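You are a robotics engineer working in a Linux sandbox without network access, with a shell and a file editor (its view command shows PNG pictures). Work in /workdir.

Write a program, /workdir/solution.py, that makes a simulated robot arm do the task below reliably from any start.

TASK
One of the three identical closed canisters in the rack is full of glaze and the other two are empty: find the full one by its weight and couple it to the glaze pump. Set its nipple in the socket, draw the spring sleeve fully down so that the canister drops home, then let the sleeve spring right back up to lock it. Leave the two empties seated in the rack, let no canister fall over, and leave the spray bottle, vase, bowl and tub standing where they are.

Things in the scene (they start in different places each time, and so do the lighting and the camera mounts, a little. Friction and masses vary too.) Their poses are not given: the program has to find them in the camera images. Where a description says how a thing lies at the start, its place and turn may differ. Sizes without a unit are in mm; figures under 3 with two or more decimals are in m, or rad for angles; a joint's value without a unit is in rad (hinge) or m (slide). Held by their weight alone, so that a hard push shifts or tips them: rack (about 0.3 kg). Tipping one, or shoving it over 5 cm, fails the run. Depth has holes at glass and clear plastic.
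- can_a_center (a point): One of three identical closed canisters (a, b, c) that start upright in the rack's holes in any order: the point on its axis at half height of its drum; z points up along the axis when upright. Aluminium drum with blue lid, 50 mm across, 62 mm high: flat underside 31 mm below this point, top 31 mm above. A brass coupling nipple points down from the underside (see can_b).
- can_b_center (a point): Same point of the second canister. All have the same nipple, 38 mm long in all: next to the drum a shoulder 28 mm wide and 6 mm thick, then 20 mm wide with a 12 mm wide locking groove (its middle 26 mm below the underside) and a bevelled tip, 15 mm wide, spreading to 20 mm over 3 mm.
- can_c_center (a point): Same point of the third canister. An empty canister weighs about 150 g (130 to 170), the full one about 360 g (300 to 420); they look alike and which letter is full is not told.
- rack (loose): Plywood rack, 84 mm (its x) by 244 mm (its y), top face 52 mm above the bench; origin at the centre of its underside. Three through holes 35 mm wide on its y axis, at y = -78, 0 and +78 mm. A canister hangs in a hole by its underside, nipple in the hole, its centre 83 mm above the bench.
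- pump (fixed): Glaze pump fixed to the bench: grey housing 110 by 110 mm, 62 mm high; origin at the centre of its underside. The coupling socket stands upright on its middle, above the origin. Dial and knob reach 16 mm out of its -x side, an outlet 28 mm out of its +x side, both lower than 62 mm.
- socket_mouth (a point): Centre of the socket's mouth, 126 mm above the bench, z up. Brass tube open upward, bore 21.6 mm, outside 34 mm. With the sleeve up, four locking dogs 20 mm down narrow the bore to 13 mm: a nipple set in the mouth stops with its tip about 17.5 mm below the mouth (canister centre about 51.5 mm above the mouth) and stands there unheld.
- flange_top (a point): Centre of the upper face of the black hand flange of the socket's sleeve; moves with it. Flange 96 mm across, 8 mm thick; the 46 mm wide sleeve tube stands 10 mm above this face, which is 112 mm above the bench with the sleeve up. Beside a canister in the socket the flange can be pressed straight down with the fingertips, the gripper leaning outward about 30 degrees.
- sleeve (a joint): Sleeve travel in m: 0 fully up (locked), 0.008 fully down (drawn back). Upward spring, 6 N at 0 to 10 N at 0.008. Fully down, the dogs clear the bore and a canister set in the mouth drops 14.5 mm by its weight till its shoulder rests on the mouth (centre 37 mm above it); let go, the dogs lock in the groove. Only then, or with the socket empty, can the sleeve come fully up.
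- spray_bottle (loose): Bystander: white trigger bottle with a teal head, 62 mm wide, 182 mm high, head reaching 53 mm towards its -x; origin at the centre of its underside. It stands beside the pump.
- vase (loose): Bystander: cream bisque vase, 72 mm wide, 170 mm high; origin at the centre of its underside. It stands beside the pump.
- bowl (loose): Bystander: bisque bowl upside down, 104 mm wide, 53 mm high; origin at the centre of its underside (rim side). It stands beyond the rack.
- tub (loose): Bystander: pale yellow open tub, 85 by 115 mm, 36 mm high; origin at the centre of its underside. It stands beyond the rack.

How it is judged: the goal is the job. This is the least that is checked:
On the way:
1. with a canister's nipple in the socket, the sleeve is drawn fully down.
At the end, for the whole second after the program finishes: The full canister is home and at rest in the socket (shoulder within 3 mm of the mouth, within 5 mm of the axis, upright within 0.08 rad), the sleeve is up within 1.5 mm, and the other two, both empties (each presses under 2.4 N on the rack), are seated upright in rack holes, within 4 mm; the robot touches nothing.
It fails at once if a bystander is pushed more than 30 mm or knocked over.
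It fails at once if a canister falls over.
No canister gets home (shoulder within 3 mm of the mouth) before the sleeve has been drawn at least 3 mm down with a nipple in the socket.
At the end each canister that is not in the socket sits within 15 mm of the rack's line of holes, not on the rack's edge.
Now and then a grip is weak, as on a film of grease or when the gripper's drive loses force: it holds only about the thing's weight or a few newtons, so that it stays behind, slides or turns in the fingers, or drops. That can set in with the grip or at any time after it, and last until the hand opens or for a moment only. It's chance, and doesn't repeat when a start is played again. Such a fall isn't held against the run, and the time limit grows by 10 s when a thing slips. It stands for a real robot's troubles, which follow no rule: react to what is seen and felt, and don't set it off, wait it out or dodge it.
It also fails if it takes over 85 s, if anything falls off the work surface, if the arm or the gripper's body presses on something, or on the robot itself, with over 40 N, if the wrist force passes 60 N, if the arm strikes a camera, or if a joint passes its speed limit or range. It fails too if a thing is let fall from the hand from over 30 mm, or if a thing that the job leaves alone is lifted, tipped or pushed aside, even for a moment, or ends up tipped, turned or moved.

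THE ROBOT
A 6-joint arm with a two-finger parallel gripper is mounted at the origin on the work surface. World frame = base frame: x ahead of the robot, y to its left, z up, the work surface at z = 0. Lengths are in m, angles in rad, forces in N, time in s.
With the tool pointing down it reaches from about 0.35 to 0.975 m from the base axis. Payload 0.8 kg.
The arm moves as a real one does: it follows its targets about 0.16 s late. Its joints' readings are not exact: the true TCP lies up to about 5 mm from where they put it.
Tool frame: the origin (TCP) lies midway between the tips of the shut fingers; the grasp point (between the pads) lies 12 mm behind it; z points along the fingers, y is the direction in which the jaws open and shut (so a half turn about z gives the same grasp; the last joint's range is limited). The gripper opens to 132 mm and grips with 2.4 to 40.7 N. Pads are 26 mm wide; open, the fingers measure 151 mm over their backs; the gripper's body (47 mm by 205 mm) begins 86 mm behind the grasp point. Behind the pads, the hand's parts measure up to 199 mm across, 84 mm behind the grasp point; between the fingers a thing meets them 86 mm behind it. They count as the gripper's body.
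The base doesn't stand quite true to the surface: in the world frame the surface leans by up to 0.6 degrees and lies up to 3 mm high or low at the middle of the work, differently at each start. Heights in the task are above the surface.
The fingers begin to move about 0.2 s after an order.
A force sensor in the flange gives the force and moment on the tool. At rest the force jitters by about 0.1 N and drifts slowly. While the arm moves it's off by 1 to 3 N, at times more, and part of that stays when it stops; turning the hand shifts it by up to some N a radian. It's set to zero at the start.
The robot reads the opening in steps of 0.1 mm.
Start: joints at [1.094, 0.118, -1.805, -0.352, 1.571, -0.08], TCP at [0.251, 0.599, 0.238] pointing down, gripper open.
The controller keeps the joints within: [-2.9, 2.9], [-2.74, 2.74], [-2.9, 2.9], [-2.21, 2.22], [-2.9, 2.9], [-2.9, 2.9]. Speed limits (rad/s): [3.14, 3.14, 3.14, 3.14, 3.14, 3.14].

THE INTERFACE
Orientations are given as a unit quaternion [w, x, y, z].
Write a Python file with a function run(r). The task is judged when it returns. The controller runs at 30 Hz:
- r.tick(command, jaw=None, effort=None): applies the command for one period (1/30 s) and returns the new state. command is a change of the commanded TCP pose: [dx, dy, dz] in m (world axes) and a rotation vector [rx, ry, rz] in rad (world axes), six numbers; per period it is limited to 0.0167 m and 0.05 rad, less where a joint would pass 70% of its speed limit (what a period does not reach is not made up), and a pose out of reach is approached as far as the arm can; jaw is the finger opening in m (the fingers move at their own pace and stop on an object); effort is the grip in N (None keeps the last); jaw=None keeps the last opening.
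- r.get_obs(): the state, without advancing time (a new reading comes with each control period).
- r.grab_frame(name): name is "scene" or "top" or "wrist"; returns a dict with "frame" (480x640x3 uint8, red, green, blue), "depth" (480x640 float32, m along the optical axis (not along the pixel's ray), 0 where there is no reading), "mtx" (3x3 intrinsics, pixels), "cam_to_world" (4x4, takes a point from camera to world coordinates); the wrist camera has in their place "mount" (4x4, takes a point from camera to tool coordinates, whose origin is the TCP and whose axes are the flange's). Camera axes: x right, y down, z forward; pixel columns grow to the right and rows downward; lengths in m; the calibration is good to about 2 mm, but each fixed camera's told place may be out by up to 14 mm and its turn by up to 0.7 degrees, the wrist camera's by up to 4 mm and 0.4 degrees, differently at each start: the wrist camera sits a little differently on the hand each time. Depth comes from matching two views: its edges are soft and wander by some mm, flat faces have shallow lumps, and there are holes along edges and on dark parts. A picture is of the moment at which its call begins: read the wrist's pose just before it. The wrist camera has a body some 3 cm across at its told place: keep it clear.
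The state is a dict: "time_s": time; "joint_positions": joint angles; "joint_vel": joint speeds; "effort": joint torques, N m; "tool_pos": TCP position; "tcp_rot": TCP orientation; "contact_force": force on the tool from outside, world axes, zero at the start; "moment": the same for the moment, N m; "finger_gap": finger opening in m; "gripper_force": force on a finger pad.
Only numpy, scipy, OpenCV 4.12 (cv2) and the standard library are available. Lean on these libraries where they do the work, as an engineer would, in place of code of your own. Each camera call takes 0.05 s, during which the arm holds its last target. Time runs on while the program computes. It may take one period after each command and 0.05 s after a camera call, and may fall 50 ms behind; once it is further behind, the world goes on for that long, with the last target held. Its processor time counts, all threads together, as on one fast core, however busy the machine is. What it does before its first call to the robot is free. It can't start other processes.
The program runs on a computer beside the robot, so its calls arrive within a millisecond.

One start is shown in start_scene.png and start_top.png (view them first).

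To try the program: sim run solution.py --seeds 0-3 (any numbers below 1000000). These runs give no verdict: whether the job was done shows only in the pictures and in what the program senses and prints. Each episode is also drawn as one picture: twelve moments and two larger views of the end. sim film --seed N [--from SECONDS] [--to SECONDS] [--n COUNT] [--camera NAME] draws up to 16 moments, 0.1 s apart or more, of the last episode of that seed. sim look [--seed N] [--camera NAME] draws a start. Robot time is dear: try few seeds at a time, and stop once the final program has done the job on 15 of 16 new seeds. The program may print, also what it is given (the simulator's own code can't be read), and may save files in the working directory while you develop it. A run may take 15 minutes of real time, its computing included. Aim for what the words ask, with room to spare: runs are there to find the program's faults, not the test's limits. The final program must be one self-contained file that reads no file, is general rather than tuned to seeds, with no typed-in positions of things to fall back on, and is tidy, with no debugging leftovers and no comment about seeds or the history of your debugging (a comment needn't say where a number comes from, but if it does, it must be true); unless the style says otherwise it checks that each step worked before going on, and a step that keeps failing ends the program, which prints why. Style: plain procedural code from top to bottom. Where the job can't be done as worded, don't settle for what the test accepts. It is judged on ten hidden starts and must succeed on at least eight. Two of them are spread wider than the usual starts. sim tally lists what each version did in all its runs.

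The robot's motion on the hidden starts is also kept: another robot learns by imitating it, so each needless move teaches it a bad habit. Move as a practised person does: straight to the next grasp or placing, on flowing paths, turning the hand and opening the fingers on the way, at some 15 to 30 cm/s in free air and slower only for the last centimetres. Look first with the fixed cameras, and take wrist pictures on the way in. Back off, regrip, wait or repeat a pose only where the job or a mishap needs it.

View /workdir/start_scene.png

View /workdir/start_top.png

```bash
cd /workdir; ls -la; sim --help; sim run --help; sim look --help; sim film --help; python3 -V; nproc
```

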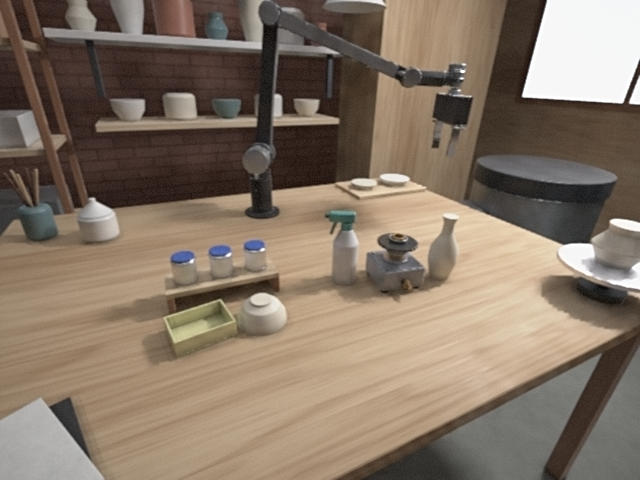

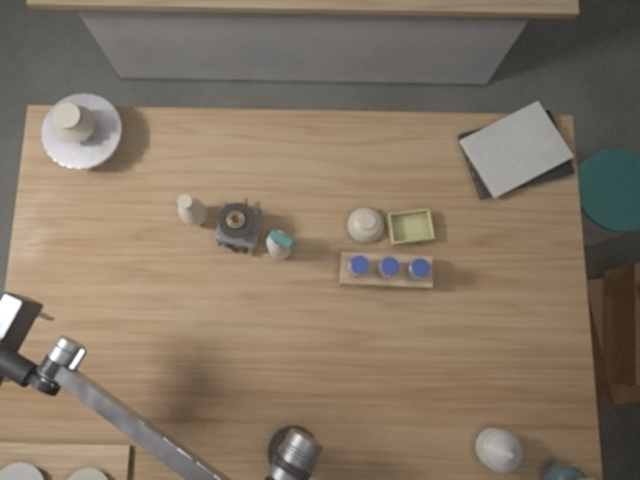

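```text
total 772
drwxr-xr-x  3 agent agent   4096 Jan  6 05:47 .
drwxr-xr-x 23 root  root    4096 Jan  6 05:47 ..
drwxr-xr-x  2 agent agent   4096 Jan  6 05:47 pics
-rw-r--r--  1 agent agent 415476 Jan  1  1970 start_scene.png
-rw-r--r--  1 agent agent 356444 Jan  1  1970 start_top.png
usage: sim [-h] {run,look,film,tally} ...

positional arguments:
  {run,look,film,tally}

options:
  -h, --help            show this help message and exit
usage: sim run [-h] [--seeds SEEDS] [--film] program

positional arguments:
  program

options:
  -h, --help     show this help message and exit
  --seeds SEEDS
  --film
usage: sim look [-h] [--seed SEED] [--camera CAMERA]

options:
  -h, --help       show this help message and exit
  --seed SEED
  --camera CAMERA
usage: sim film [-h] [--seed SEED] [--from START] [--to STOP] [--n N]
                [--camera CAMERA]

options:
  -h, --help       show this help message and exit
  --seed SEED
  --from START
  --to STOP
  --n N
  --camera CAMERA
Python 3.13.15
4
```

```bash
cd /workdir; mkdir -p d; cat > cap.py <<'E'
import numpy as np, pickle, time, os
def run(r):
    o=r.get_obs(); print(o)
    d={n:r.grab_frame(n) for n in ("scene","top","wrist")}
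    d['obs']=o
    for n in ("scene","top","wrist"):
        print(n,{k:np.round(v,4).tolist() for k,v in d[n].items() if k not in('frame','depth')})
    k=len(os.listdir('d'))
    pickle.dump(d,open('d/s%d_%d.pkl'%(k,int(d['top']['frame'].sum())%10000),'wb'))
E
sim run cap.py --seeds 0-5; ls d pics; sim tally
```

```text
seed 0: ran (1.45 s)
  peaks (forces smoothed over 0.04 s; joint_speed as a share of its limit): {'wrist_N': 0.58, 'joint_speed': 0.01}
  printed:
    {'time_s': 0.0, 'joint_positions': array([ 1.09526622,  0.12566516, -1.80559711, -0.33706765,  1.57532696,
           -0.08009336]), 'joint_vel': array([ 0.00066246, -0.01000495,  0.02938401, -0.04050667, -0.00166871,
           -0.00238207]), 'effort': array([-1.61997446e-02, -1.22302789e+01,  1.41166254e+01, -1.75534518e+00,
           -3.04994186e-03,  4.49904931e-03]), 'tool_pos': array([0.24798117, 0.59702918, 0.23057046]), 'tcp_rot': array([ 0.00370688,  0.83218492,  0.55437015, -0.01132489]), 'contact_force': array([0., 0., 0.]), 'moment': array([-3.47422843e-05, -4.88835040e-04,  2.95701399e-04]), 'gripper_force': 0.0, 'finger_gap': 0.132275}
    scene {'mtx': [[342.6009, 0.0, 318.109], [0.0, 342.6009, 242.4859], [0.0, 0.0, 1.0]], 'cam_to_world': [[0.4804, 0.394, -0.7836, 1.1646], [0.877, -0.2018, 0.4362, -0.3873], [0.0137, -0.8967, -0.4424, 0.4656], [0.0, 0.0, 0.0, 1.0]]}
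    top {'mtx': [[565.881, 0.0, 305.2234], [0.0, 565.881, 236.9523], [0.0, 0.0, 1.0]], 'cam_to_world': [[0.0052, -0.9827, 0.1853, 0.2601], [-1.0, -0.0042, 0.0057, -0.0337], [-0.0049, -0.1853, -0.9827, 1.5552], [0.0, 0.0, 0.0, 1.0]]}
    wrist {'mtx': [[336.2389, 0.0, 317.3102], [0.0, 336.2389, 234.6316], [0.0, 0.0, 1.0]], 'mount': [[0.0, -0.9556, -0.2947, 0.0826], [1.0, 0.0003, -0.0009, -0.0095], [0.001, -0.2947, 0.9556, -0.1673], [0.0, 0.0, 0.0, 1.0]]}
seed 1: ran (1.45 s)
  peaks (forces smoothed over 0.04 s; joint_speed as a share of its limit): {'wrist_N': 1.18, 'joint_speed': 0.01}
  printed:
    {'time_s': 0.0, 'joint_positions': array([ 1.09956472,  0.1181778 , -1.81737154, -0.33815265,  1.57500439,
           -0.0800894 ]), 'joint_vel': array([-0.00284908, -0.01308624,  0.03563662, -0.03497165,  0.00881435,
            0.00128216]), 'effort': array([-9.99846867e-02, -1.80706231e+01,  1.05747038e+01, -1.70876625e+00,
            5.87200972e-03,  1.04650690e-02]), 'tool_pos': array([0.24338105, 0.59393812, 0.22859662]), 'tcp_rot': array([ 0.00465321,  0.83097711,  0.55614363, -0.01263557]), 'contact_force': array([0., 0., 0.]), 'moment': array([0.00566588, 0.00377703, 0.00213496]), 'gripper_force': 0.0, 'finger_gap': 0.132275}
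    scene {'mtx': [[342.6009, 0.0, 318.109], [0.0, 342.6009, 242.4859], [0.0, 0.0, 1.0]], 'cam_to_world': [[0.486, 0.4101, -0.7718, 1.1559], [0.8738, -0.2464, 0.4193, -0.3613], [-0.0182, -0.8782, -0.478, 0.4528], [0.0, 0.0, 0.0, 1.0]]}
    top {'mtx': [[565.881, 0.0, 305.2234], [0.0, 565.881, 236.9523], [0.0, 0.0, 1.0]], 'cam_to_world': [[0.0145, -0.983, 0.183, 0.262], [-0.9998, -0.0172, -0.013, -0.0005], [0.0159, -0.1827, -0.983, 1.5302], [0.0, 0.0, 0.0, 1.0]]}
    wrist {'mtx': [[336.2389, 0.0, 317.3102], [0.0, 336.2389, 234.6316], [0.0, 0.0, 1.0]], 'mount': [[0.0, -0.9556, -0.2947, 0.0826], [1.0, 0.0003, -0.0009, -0.0095], [0.001, -0.2947, 0.9556, -0.1673], [0.0, 0.0, 0.0, 1.0]]}
seed 2: ran (1.45 s)
  peaks (forces smoothed over 0.04 s; joint_speed as a share of its limit): {'wrist_N': 0.59, 'joint_speed': 0.01}
  printed:
    {'time_s': 0.0, 'joint_positions': array([ 1.09421457,  0.12567091, -1.80559849, -0.33707499,  1.57538833,
           -0.08012612]), 'joint_vel': array([-0.00090863, -0.01024256,  0.03123615, -0.03836034,  0.00629712,
           -0.00211314]), 'effort': array([ 5.03949574e-03, -1.22823368e+01,  1.41034839e+01, -1.75414029e+00,
           -1.24082720e-03, -8.10144685e-03]), 'tool_pos': array([0.24859688, 0.59677574, 0.23056716]), 'tcp_rot': array([ 0.00367387,  0.83246737,  0.55394579, -0.0113417 ]), 'contact_force': array([0., 0., 0.]), 'moment': array([-8.69776261e-05,  8.23128008e-04,  6.20715441e-04]), 'gripper_force': 0.0, 'finger_gap': 0.132275}
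    scene {'mtx': [[342.6009, 0.0, 318.109], [0.0, 342.6009, 242.4859], [0.0, 0.0, 1.0]], 'cam_to_world': [[0.49, 0.3949, -0.7771, 1.1337], [0.8713, -0.1934, 0.4511, -0.3551], [0.0278, -0.8982, -0.4388, 0.4498], [0.0, 0.0, 0.0, 1.0]]}
    top {'mtx': [[565.881, 0.0, 305.2234], [0.0, 565.881, 236.9523], [0.0, 0.0, 1.0]], 'cam_to_world': [[0.0011, -0.9814, 0.192, 0.2514], [-0.9995, 0.0052, 0.0326, -0.0445], [-0.033, -0.1919, -0.9809, 1.537], [0.0, 0.0, 0.0, 1.0]]}
    wrist {'mtx': [[336.2389, 0.0, 317.3102], [0.0, 336.2389, 234.6316], [0.0, 0.0, 1.0]], 'mount': [[0.0, -0.9556, -0.2947, 0.0826], [1.0, 0.0003, -0.0009, -0.0095], [0.001, -0.2947, 0.9556, -0.1673], [0.0, 0.0, 0.0, 1.0]]}
seed 3: ran (1.45 s)
  peaks (forces smoothed over 0.04 s; joint_speed as a share of its limit): {'wrist_N': 0.58, 'joint_speed': 0.01}
  printed:
    {'time_s': 0.0, 'joint_positions': array([ 1.08890198,  0.12567503, -1.80558002, -0.33708385,  1.57050895,
           -0.08023604]), 'joint_vel': array([-0.00023933, -0.00711757,  0.03194081, -0.04152779,  0.00254282,
           -0.00241311]), 'effort': array([ 1.20307767e-01, -1.22882540e+01,  1.40938222e+01, -1.73792639e+00,
            7.16108652e-03, -1.63781317e-03]), 'tool_pos': array([0.25276843, 0.59493189, 0.23057438]), 'tcp_rot': array([ 0.00577331,  0.83389211,  0.55180371, -0.01016265]), 'contact_force': array([0., 0., 0.]), 'moment': array([-0.00446043,  0.00069863,  0.0034003 ]), 'gripper_force': 0.0, 'finger_gap': 0.132275}
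    scene {'mtx': [[342.6009, 0.0, 318.109], [0.0, 342.6009, 242.4859], [0.0, 0.0, 1.0]], 'cam_to_world': [[0.464, 0.3969, -0.792, 1.1496], [0.8858, -0.2056, 0.416, -0.3517], [0.0023, -0.8945, -0.447, 0.4558], [0.0, 0.0, 0.0, 1.0]]}
    top {'mtx': [[565.881, 0.0, 305.2234], [0.0, 565.881, 236.9523], [0.0, 0.0, 1.0]], 'cam_to_world': [[0.0151, -0.9863, 0.1642, 0.2666], [-0.9999, -0.0149, 0.0024, -0.0413], [0.0001, -0.1642, -0.9864, 1.5645], [0.0, 0.0, 0.0, 1.0]]}
    wrist {'mtx': [[336.2389, 0.0, 317.3102], [0.0, 336.2389, 234.6316], [0.0, 0.0, 1.0]], 'mount': [[0.0, -0.9556, -0.2947, 0.0826], [1.0, 0.0003, -0.0009, -0.0095], [0.001, -0.2947, 0.9556, -0.1673], [0.0, 0.0, 0.0, 1.0]]}
seed 4: ran (1.45 s)
  peaks (forces smoothed over 0.04 s; joint_speed as a share of its limit): {'wrist_N': 0.02, 'joint_speed': 0.0}
  printed:
    {'time_s': 0.0, 'joint_positions': array([ 1.09745852,  0.11821386, -1.80554653, -0.33669486,  1.57580864,
           -0.08006863]), 'joint_vel': array([-0.00025915, -0.00201155,  0.00442531, -0.00298082, -0.00094647,
           -0.00095595]), 'effort': array([-6.80487722e-02, -1.90548211e+01,  1.51129621e+01, -1.78549961e+00,
           -1.30106141e-02, -6.14696330e-03]), 'tool_pos': array([0.24645451, 0.59739176, 0.23534231]), 'tcp_rot': array([ 0.00177305,  0.83160914,  0.55529613, -0.00832505]), 'contact_force': array([0., 0., 0.]), 'moment': array([ 0.00079125, -0.00147989,  0.00692517]), 'gripper_force': 0.0, 'finger_gap': 0.132275}
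    scene {'mtx': [[342.6009, 0.0, 318.109], [0.0, 342.6009, 242.4859], [0.0, 0.0, 1.0]], 'cam_to_world': [[0.4399, 0.3597, -0.8229, 1.1794], [0.898, -0.1664, 0.4073, -0.3614], [0.0096, -0.9181, -0.3962, 0.4539], [0.0, 0.0, 0.0, 1.0]]}
    top {'mtx': [[565.881, 0.0, 305.2234], [0.0, 565.881, 236.9523], [0.0, 0.0, 1.0]], 'cam_to_world': [[-0.0322, -0.9831, 0.1803, 0.2767], [-0.9995, 0.0325, -0.0014, -0.0289], [-0.0044, -0.1802, -0.9836, 1.5529], [0.0, 0.0, 0.0, 1.0]]}
    wrist {'mtx': [[336.2389, 0.0, 317.3102], [0.0, 336.2389, 234.6316], [0.0, 0.0, 1.0]], 'mount': [[0.0, -0.9556, -0.2947, 0.0826], [1.0, 0.0003, -0.0009, -0.0095], [0.001, -0.2947, 0.9556, -0.1673], [0.0, 0.0, 0.0, 1.0]]}
seed 5: ran (1.45 s)
  peaks (forces smoothed over 0.04 s; joint_speed as a share of its limit): {'wrist_N': 0.06, 'joint_speed': 0.0}
  printed:
    {'time_s': 0.0, 'joint_positions': array([ 1.09514415,  0.11820922, -1.80553947, -0.33707091,  1.57575989,
           -0.08010592]), 'joint_vel': array([ 0.00072984, -0.00081345,  0.00418963, -0.00343965,  0.00176169,
           -0.00201864]), 'effort': array([-2.77227107e-02, -1.92830422e+01,  1.50394254e+01, -1.77225621e+00,
           -1.58512175e-02,  5.21544966e-03]), 'tool_pos': array([0.24788795, 0.59689516, 0.23540899]), 'tcp_rot': array([ 0.00169034,  0.83224179,  0.55435041, -0.00814586]), 'contact_force': array([0., 0., 0.]), 'moment': array([-0.00666472, -0.00234406, -0.00056859]), 'gripper_force': 0.0, 'finger_gap': 0.132275}
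    scene {'mtx': [[342.6009, 0.0, 318.109], [0.0, 342.6009, 242.4859], [0.0, 0.0, 1.0]], 'cam_to_world': [[0.4597, 0.3798, -0.8028, 1.1806], [0.8881, -0.1955, 0.416, -0.3623], [0.001, -0.9042, -0.4272, 0.4544], [0.0, 0.0, 0.0, 1.0]]}
    top {'mtx': [[565.881, 0.0, 305.2234], [0.0, 565.881, 236.9523], [0.0, 0.0, 1.0]], 'cam_to_world': [[-0.0123, -0.9835, 0.1805, 0.2576], [-0.9999, 0.0128, 0.0019, -0.0383], [-0.0042, -0.1805, -0.9836, 1.5574], [0.0, 0.0, 0.0, 1.0]]}
    wrist {'mtx': [[336.2389, 0.0, 317.3102], [0.0, 336.2389, 234.6316], [0.0, 0.0, 1.0]], 'mount': [[0.0, -0.9556, -0.2947, 0.0826], [1.0, 0.0003, -0.0009, -0.0095], [0.001, -0.2947, 0.9556, -0.1673], [0.0, 0.0, 0.0, 1.0]]}
6 run
d:
s0_5984.pkl
s1_8316.pkl
s2_4454.pkl
s3_4312.pkl
s4_8998.pkl
s5_3255.pkl

pics:
version 1, cap.py: 6 runs, on seeds 0-5; peak wrist force 1 N, highest fall 0 mm, largest shift of a thing to be left alone 0 mm
The program as it stands hasn't run.
```

```bash
cd /workdir; cat > v.py <<'E'
import pickle,glob,cv2,numpy as np
fs=sorted(glob.glob('d/s*.pkl'))
ims=[];ds=[]
for f in fs:
    d=pickle.load(open(f,'rb'))
    ims.append(d['top']['frame'][100:400,120:520,::-1])
    t=d['top'];K=t['mtx'];T=np.array(t['cam_to_world']);z=t['depth']
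    v,u=np.mgrid[:480,:640]
    P=np.dstack([(u-K[0][2])/K[0][0]*z,(v-K[1][2])/K[1][1]*z,z])@T[:3,:3].T+T[:3,3]
    h=cv2.applyColorMap(np.clip((P[...,2]+.02)/.22*255,0,255).astype('u1'),cv2.COLORMAP_TURBO);h[z==0]=0
    ds.append(h[100:400,120:520])
g=lambda a:np.vstack([np.hstack(a[:3]),np.hstack(a[3:6])])
cv2.imwrite('a.png',cv2.resize(g(ims),None,fx=1.5,fy=1.5));cv2.imwrite('b.png',cv2.resize(g(ds),None,fx=1.5,fy=1.5))
d=pickle.load(open(fs[0],'rb'))
cv2.imwrite('c.png',np.hstack([d['wrist']['frame'][...,::-1],d['scene']['frame'][...,::-1]]))
E
python3 v.py
```

View /workdir/a.png

View /workdir/b.png

View /workdir/c.png

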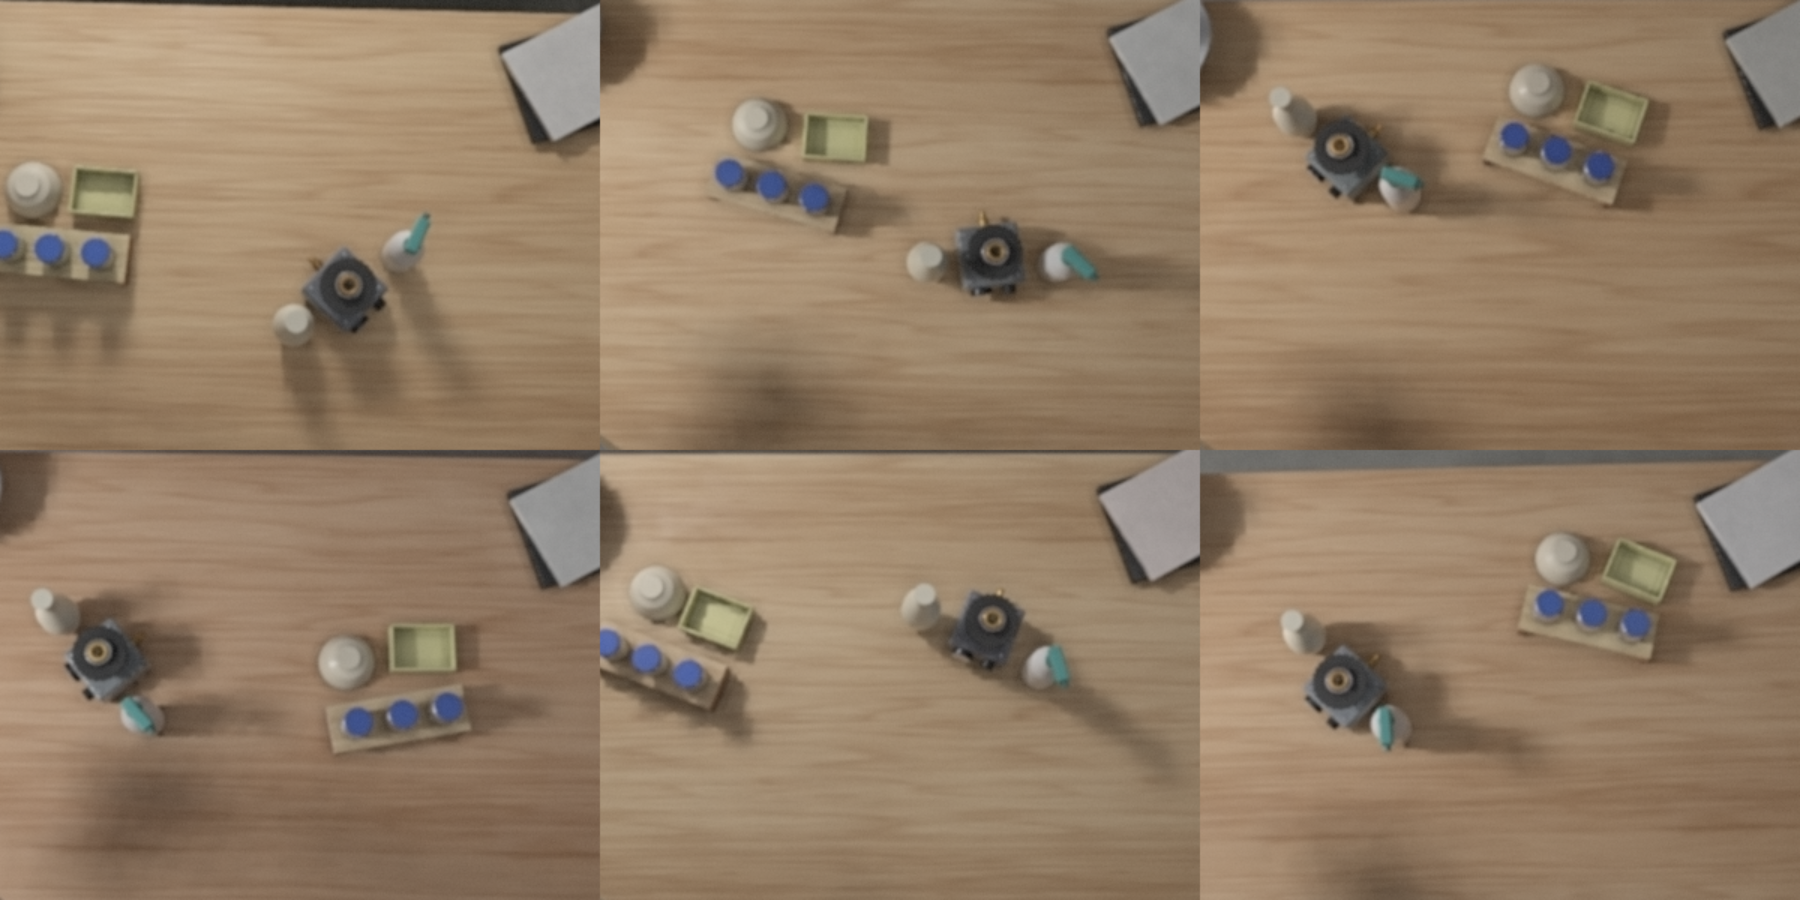

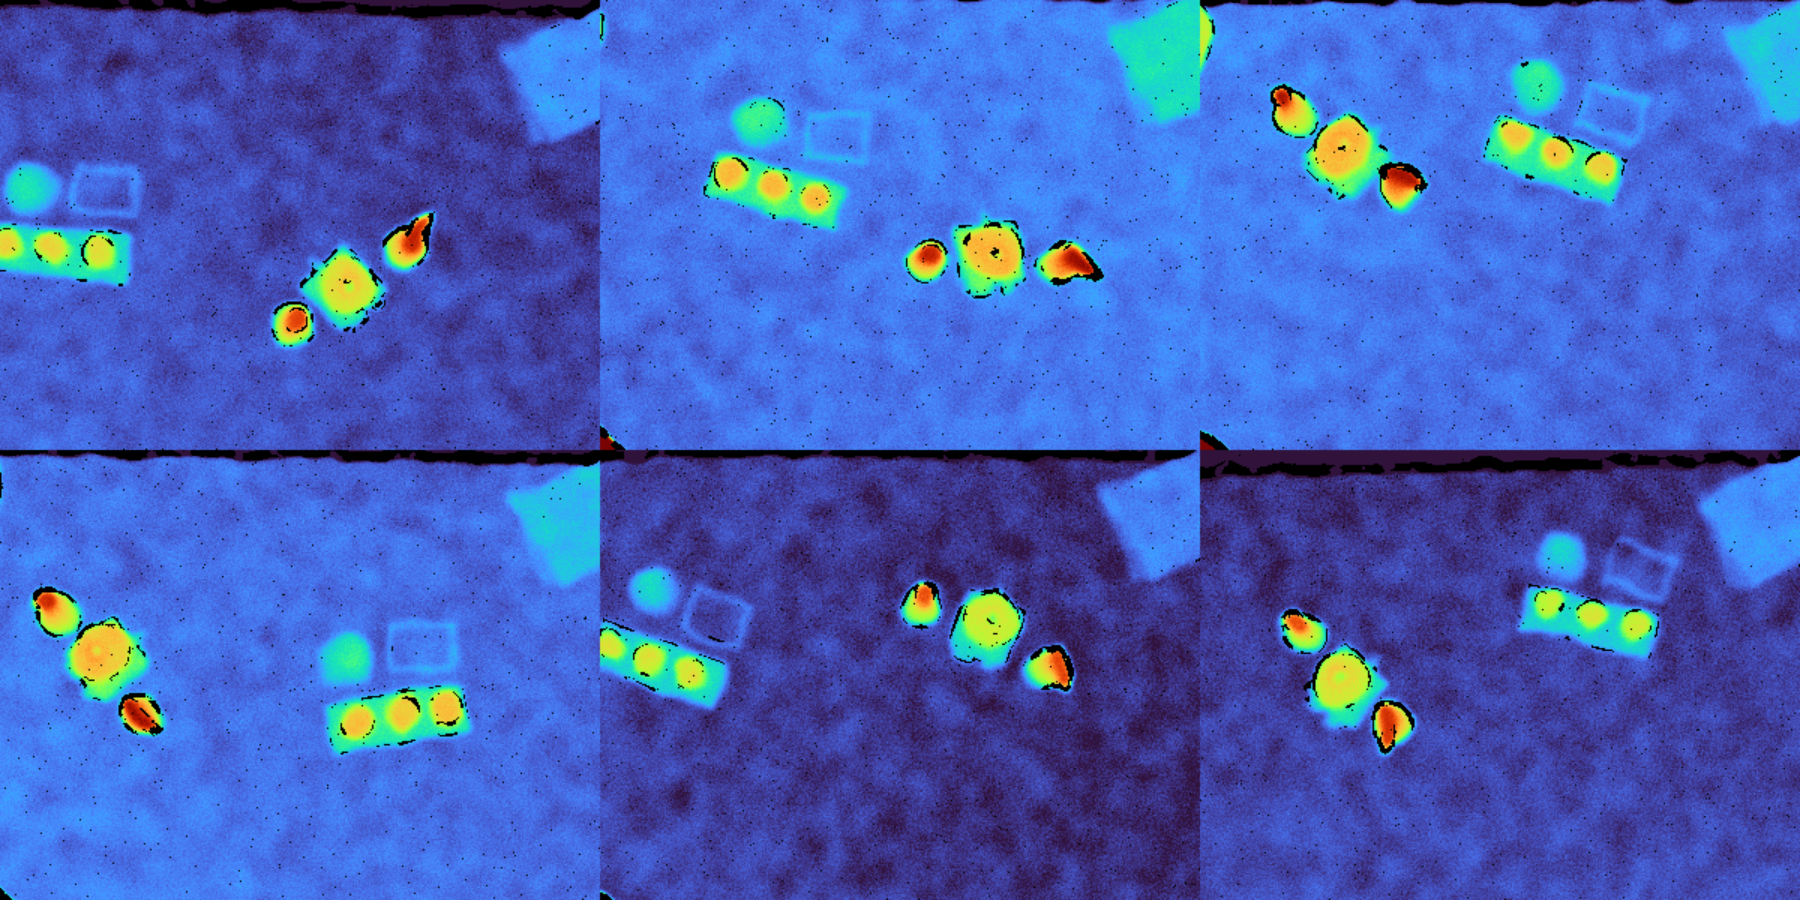

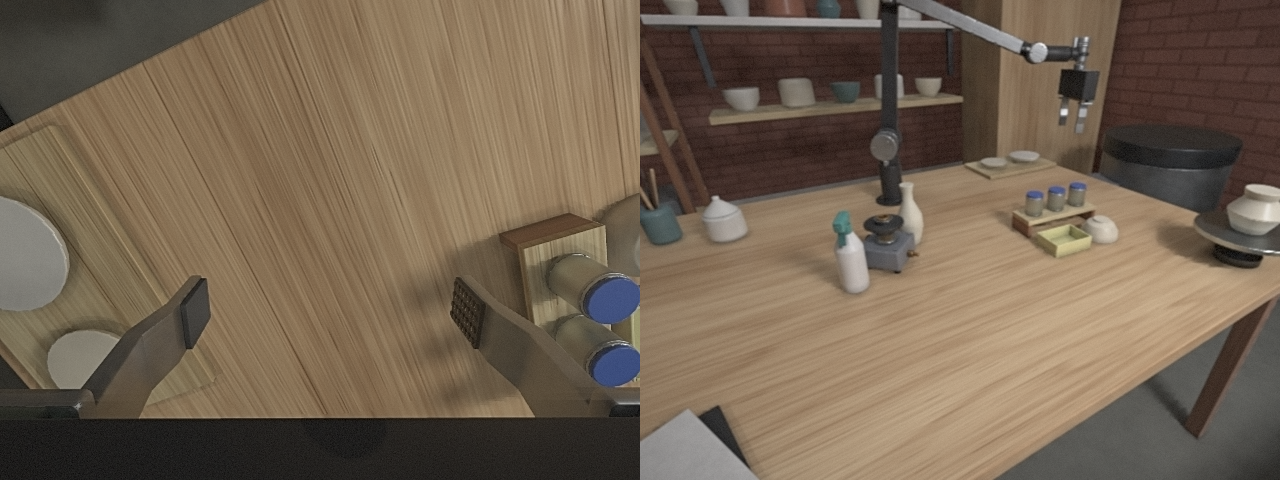

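```bash
cd /workdir; cat > ex.py <<'E'
import numpy as np, pickle, cv2, os
from scipy.spatial.transform import Rotation as Ro, Slerp
def cloud(f,T):
    K=np.array(f['mtx']);z=f['depth'];v,u=np.mgrid[:480,:640]
    return np.dstack([(u-K[0][2])/K[0][0]*z,(v-K[1][2])/K[1][1]*z,z])@T[:3,:3].T+T[:3,3]
def lids(f,T):
    P=cloud(f,T);h=cv2.cvtColor(f['frame'],cv2.COLOR_RGB2HSV)
    m=cv2.inRange(h,(105,100,40),(130,255,255))
    n,l,s,c=cv2.connectedComponentsWithStats(m);out=[]
    K=np.array(f['mtx'])
    for i in range(1,n):
        if s[i,4]<80: continue
        k=(l==i)&(f['depth']>0); z=np.median(P[k][:,2])
        d=T[:3,:3]@np.linalg.solve(K,[*c[i],1]);p=T[:3,3]+d*(z-T[2,3])/d[2]
        if .08<z<.15: out.append(p)
    return np.array(out)
def pose(o):
    T=np.eye(4);T[:3,:3]=Ro.from_quat(o['tcp_rot'],scalar_first=True).as_matrix();T[:3,3]=o['tool_pos'];return T
def down(y): return Ro.from_euler('z',y)*Ro.from_euler('x',np.pi)
def run(r):
    log=[];pics=[]
    o=r.get_obs();S=dict(p=np.array([.251,.599,.238]),R=down(1.174),tag='')
    def tick(p,R,jaw=None,eff=None):
        o=r.tick([*(p-S['p']),*(R*S['R'].inv()).as_rotvec()],jaw,eff);S['p']=p;S['R']=R
        log.append(dict(o,cmd=p.copy(),cq=R.as_quat(),tag=S['tag']));return o
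    def pic():
        o=r.get_obs();f=r.grab_frame('wrist');f['obs']=o;f['tag']=S['tag'];pics.append(f);return f,pose(o)@np.array(f['mount'])
    def move(p,R,T,jaw=None,pp=()):
        p0=S['p'];sl=Slerp([0,1],Ro.concatenate([S['R'],R]));n=int(T*30)
        for i in range(1,n+1):
            s=i/n;s=s**3*(10-15*s+6*s*s);tick(p0+(p-p0)*s,sl(min(s,1)),jaw)
            if i in pp: pic()
    def hold(T,jaw=None,eff=None):
        for i in range(int(T*30)): tick(S['p'],S['R'],jaw,eff)
    f=r.grab_frame('top');T=np.array(f['cam_to_world']);L=lids(f,T);L=L[np.argsort(-L[:,1])];print(L)
    P=cloud(f,T);g=f['frame'].max(2)
    m=((g<75)&(P[...,2]>.08)&(P[...,2]<.145)&(P[...,0]>.35)&(abs(P[...,1])<.5)&(P[...,0]<.85)).astype('u1')
    n,l,s,c=cv2.connectedComponentsWithStats(m);i=1+np.argmax(s[1:,4]);pump=P[l==i].mean(0);print(pump)
    d=L[0]-L[2];yaw=np.arctan2(d[1],d[0])
    if yaw-np.arctan2(L[1,1],L[1,0])>np.pi/2: yaw-=np.pi
    R=down(yaw)
    S['tag']='app';move(np.array([*L[0,:2],.2]),R,2.5,.08,(50,60,68));hold(.3);pic();hold(1.2);f,T=pic()
    W=lids(f,T);print(W)
    w=W[np.argmin(np.linalg.norm(W-L[0],axis=1))];L=L+w-L[0]
    for k in range(3):
        S['tag']='over%d'%k;move(np.array([*L[k,:2],L[k,2]+.025]),R,.8);hold(.5);f,T=pic()
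        W=lids(f,T);print(W);w=W[np.argmin(np.linalg.norm(W-L[k],axis=1))]
        e=S['p']-r.get_obs()['tool_pos'];g=w+[0,0,-.045]+e*[1,1,0]
        S['tag']='down%d'%k;move(g,R,.9);hold(.6);pic()
        S['tag']='close%d'%k;hold(1.2,0.03,25);pic()
        S['tag']='lift%d'%k;move(g+[0,0,.012],R,.5);hold(1.5);pic()
        S['tag']='lower%d'%k;move(g,R,.5);hold(.8)
        S['tag']='open%d'%k;hold(1,.08)
        S['tag']='up%d'%k;move(g+[0,0,.07],R,.7)
    S['tag']='pump';move(S['p']+[0,0,.12],R,.8)
    R=down(np.arctan2(pump[1],pump[0]));move(np.array([*pump[:2],.28]),R,2.5,None,(45,55,65));hold(.5);pic()
    move(np.array([*pump[:2],.22]),R,.8,0.0);hold(1);pic()
    pickle.dump((log,pics),open('d/e%d.pkl'%len(os.listdir('d')),'wb'))
E
sim run ex.py --seeds 1-2; ls d pics
```

```text
seed 1: ran (39.1 s, 0.05 s of it while the program computed)
  peaks (forces smoothed over 0.04 s; joint_speed as a share of its limit): {'wrist_N': 8.89, 'joint_speed': 0.32}
  printed:
    [[0.45318065 0.4426652  0.1108086 ]
     [0.44682469 0.36398641 0.11358708]
     [0.44172829 0.28756425 0.11068907]]
    [ 0.39101879 -0.13377111  0.10541303]
    [[0.46096339 0.4262444  0.11870673]
     [0.45549588 0.3496768  0.11835865]
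     [0.45095691 0.28116905 0.11808586]]
    [[0.46127344 0.4266355  0.11865506]
     [0.45573662 0.34982831 0.11843504]]
    [[0.45686992 0.42238075 0.11894239]
     [0.45348572 0.34757142 0.11875877]
     [0.4489723  0.27077236 0.11833871]]
    [[0.45279916 0.40774509 0.11904557]
     [0.44918467 0.34331307 0.11897619]
     [0.44615299 0.26900822 0.11861601]]
seed 2: ran (39.05 s)
  peaks (forces smoothed over 0.04 s; joint_speed as a share of its limit): {'wrist_N': 6.62, 'joint_speed': 0.41}
  printed:
    [[ 0.65118475 -0.05967926  0.12208305]
     [ 0.62556696 -0.13232908  0.11930411]
     [ 0.59838221 -0.20533556  0.11772869]]
    [0.63227944 0.2327037  0.11768183]
    [[ 0.64646157 -0.06380883  0.11643422]
     [ 0.61949783 -0.13610946  0.11579347]
     [ 0.59648858 -0.19659252  0.11482804]]
    [[ 0.64621253 -0.06346092  0.11657787]
     [ 0.61959865 -0.13398977  0.11588675]]
    [[ 0.64573139 -0.06463224  0.11679956]
     [ 0.61923566 -0.13697975  0.11613143]
     [ 0.59323999 -0.20571074  0.11526113]]
    [[ 0.64347442 -0.06927969  0.1169113 ]
     [ 0.61604905 -0.13518303  0.11629771]
     [ 0.59145433 -0.21001003  0.1155033 ]]
seed 1 drawn, picture: /workdir/pics/film_8_1.png
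seed 2 drawn, picture: /workdir/pics/film_8_2.png
2 run
d:
e6.pkl
e7.pkl
s0_5984.pkl
s1_8316.pkl
s2_4454.pkl
s3_4312.pkl
s4_8998.pkl
s5_3255.pkl

pics:
film_8_1.png
film_8_2.png
```

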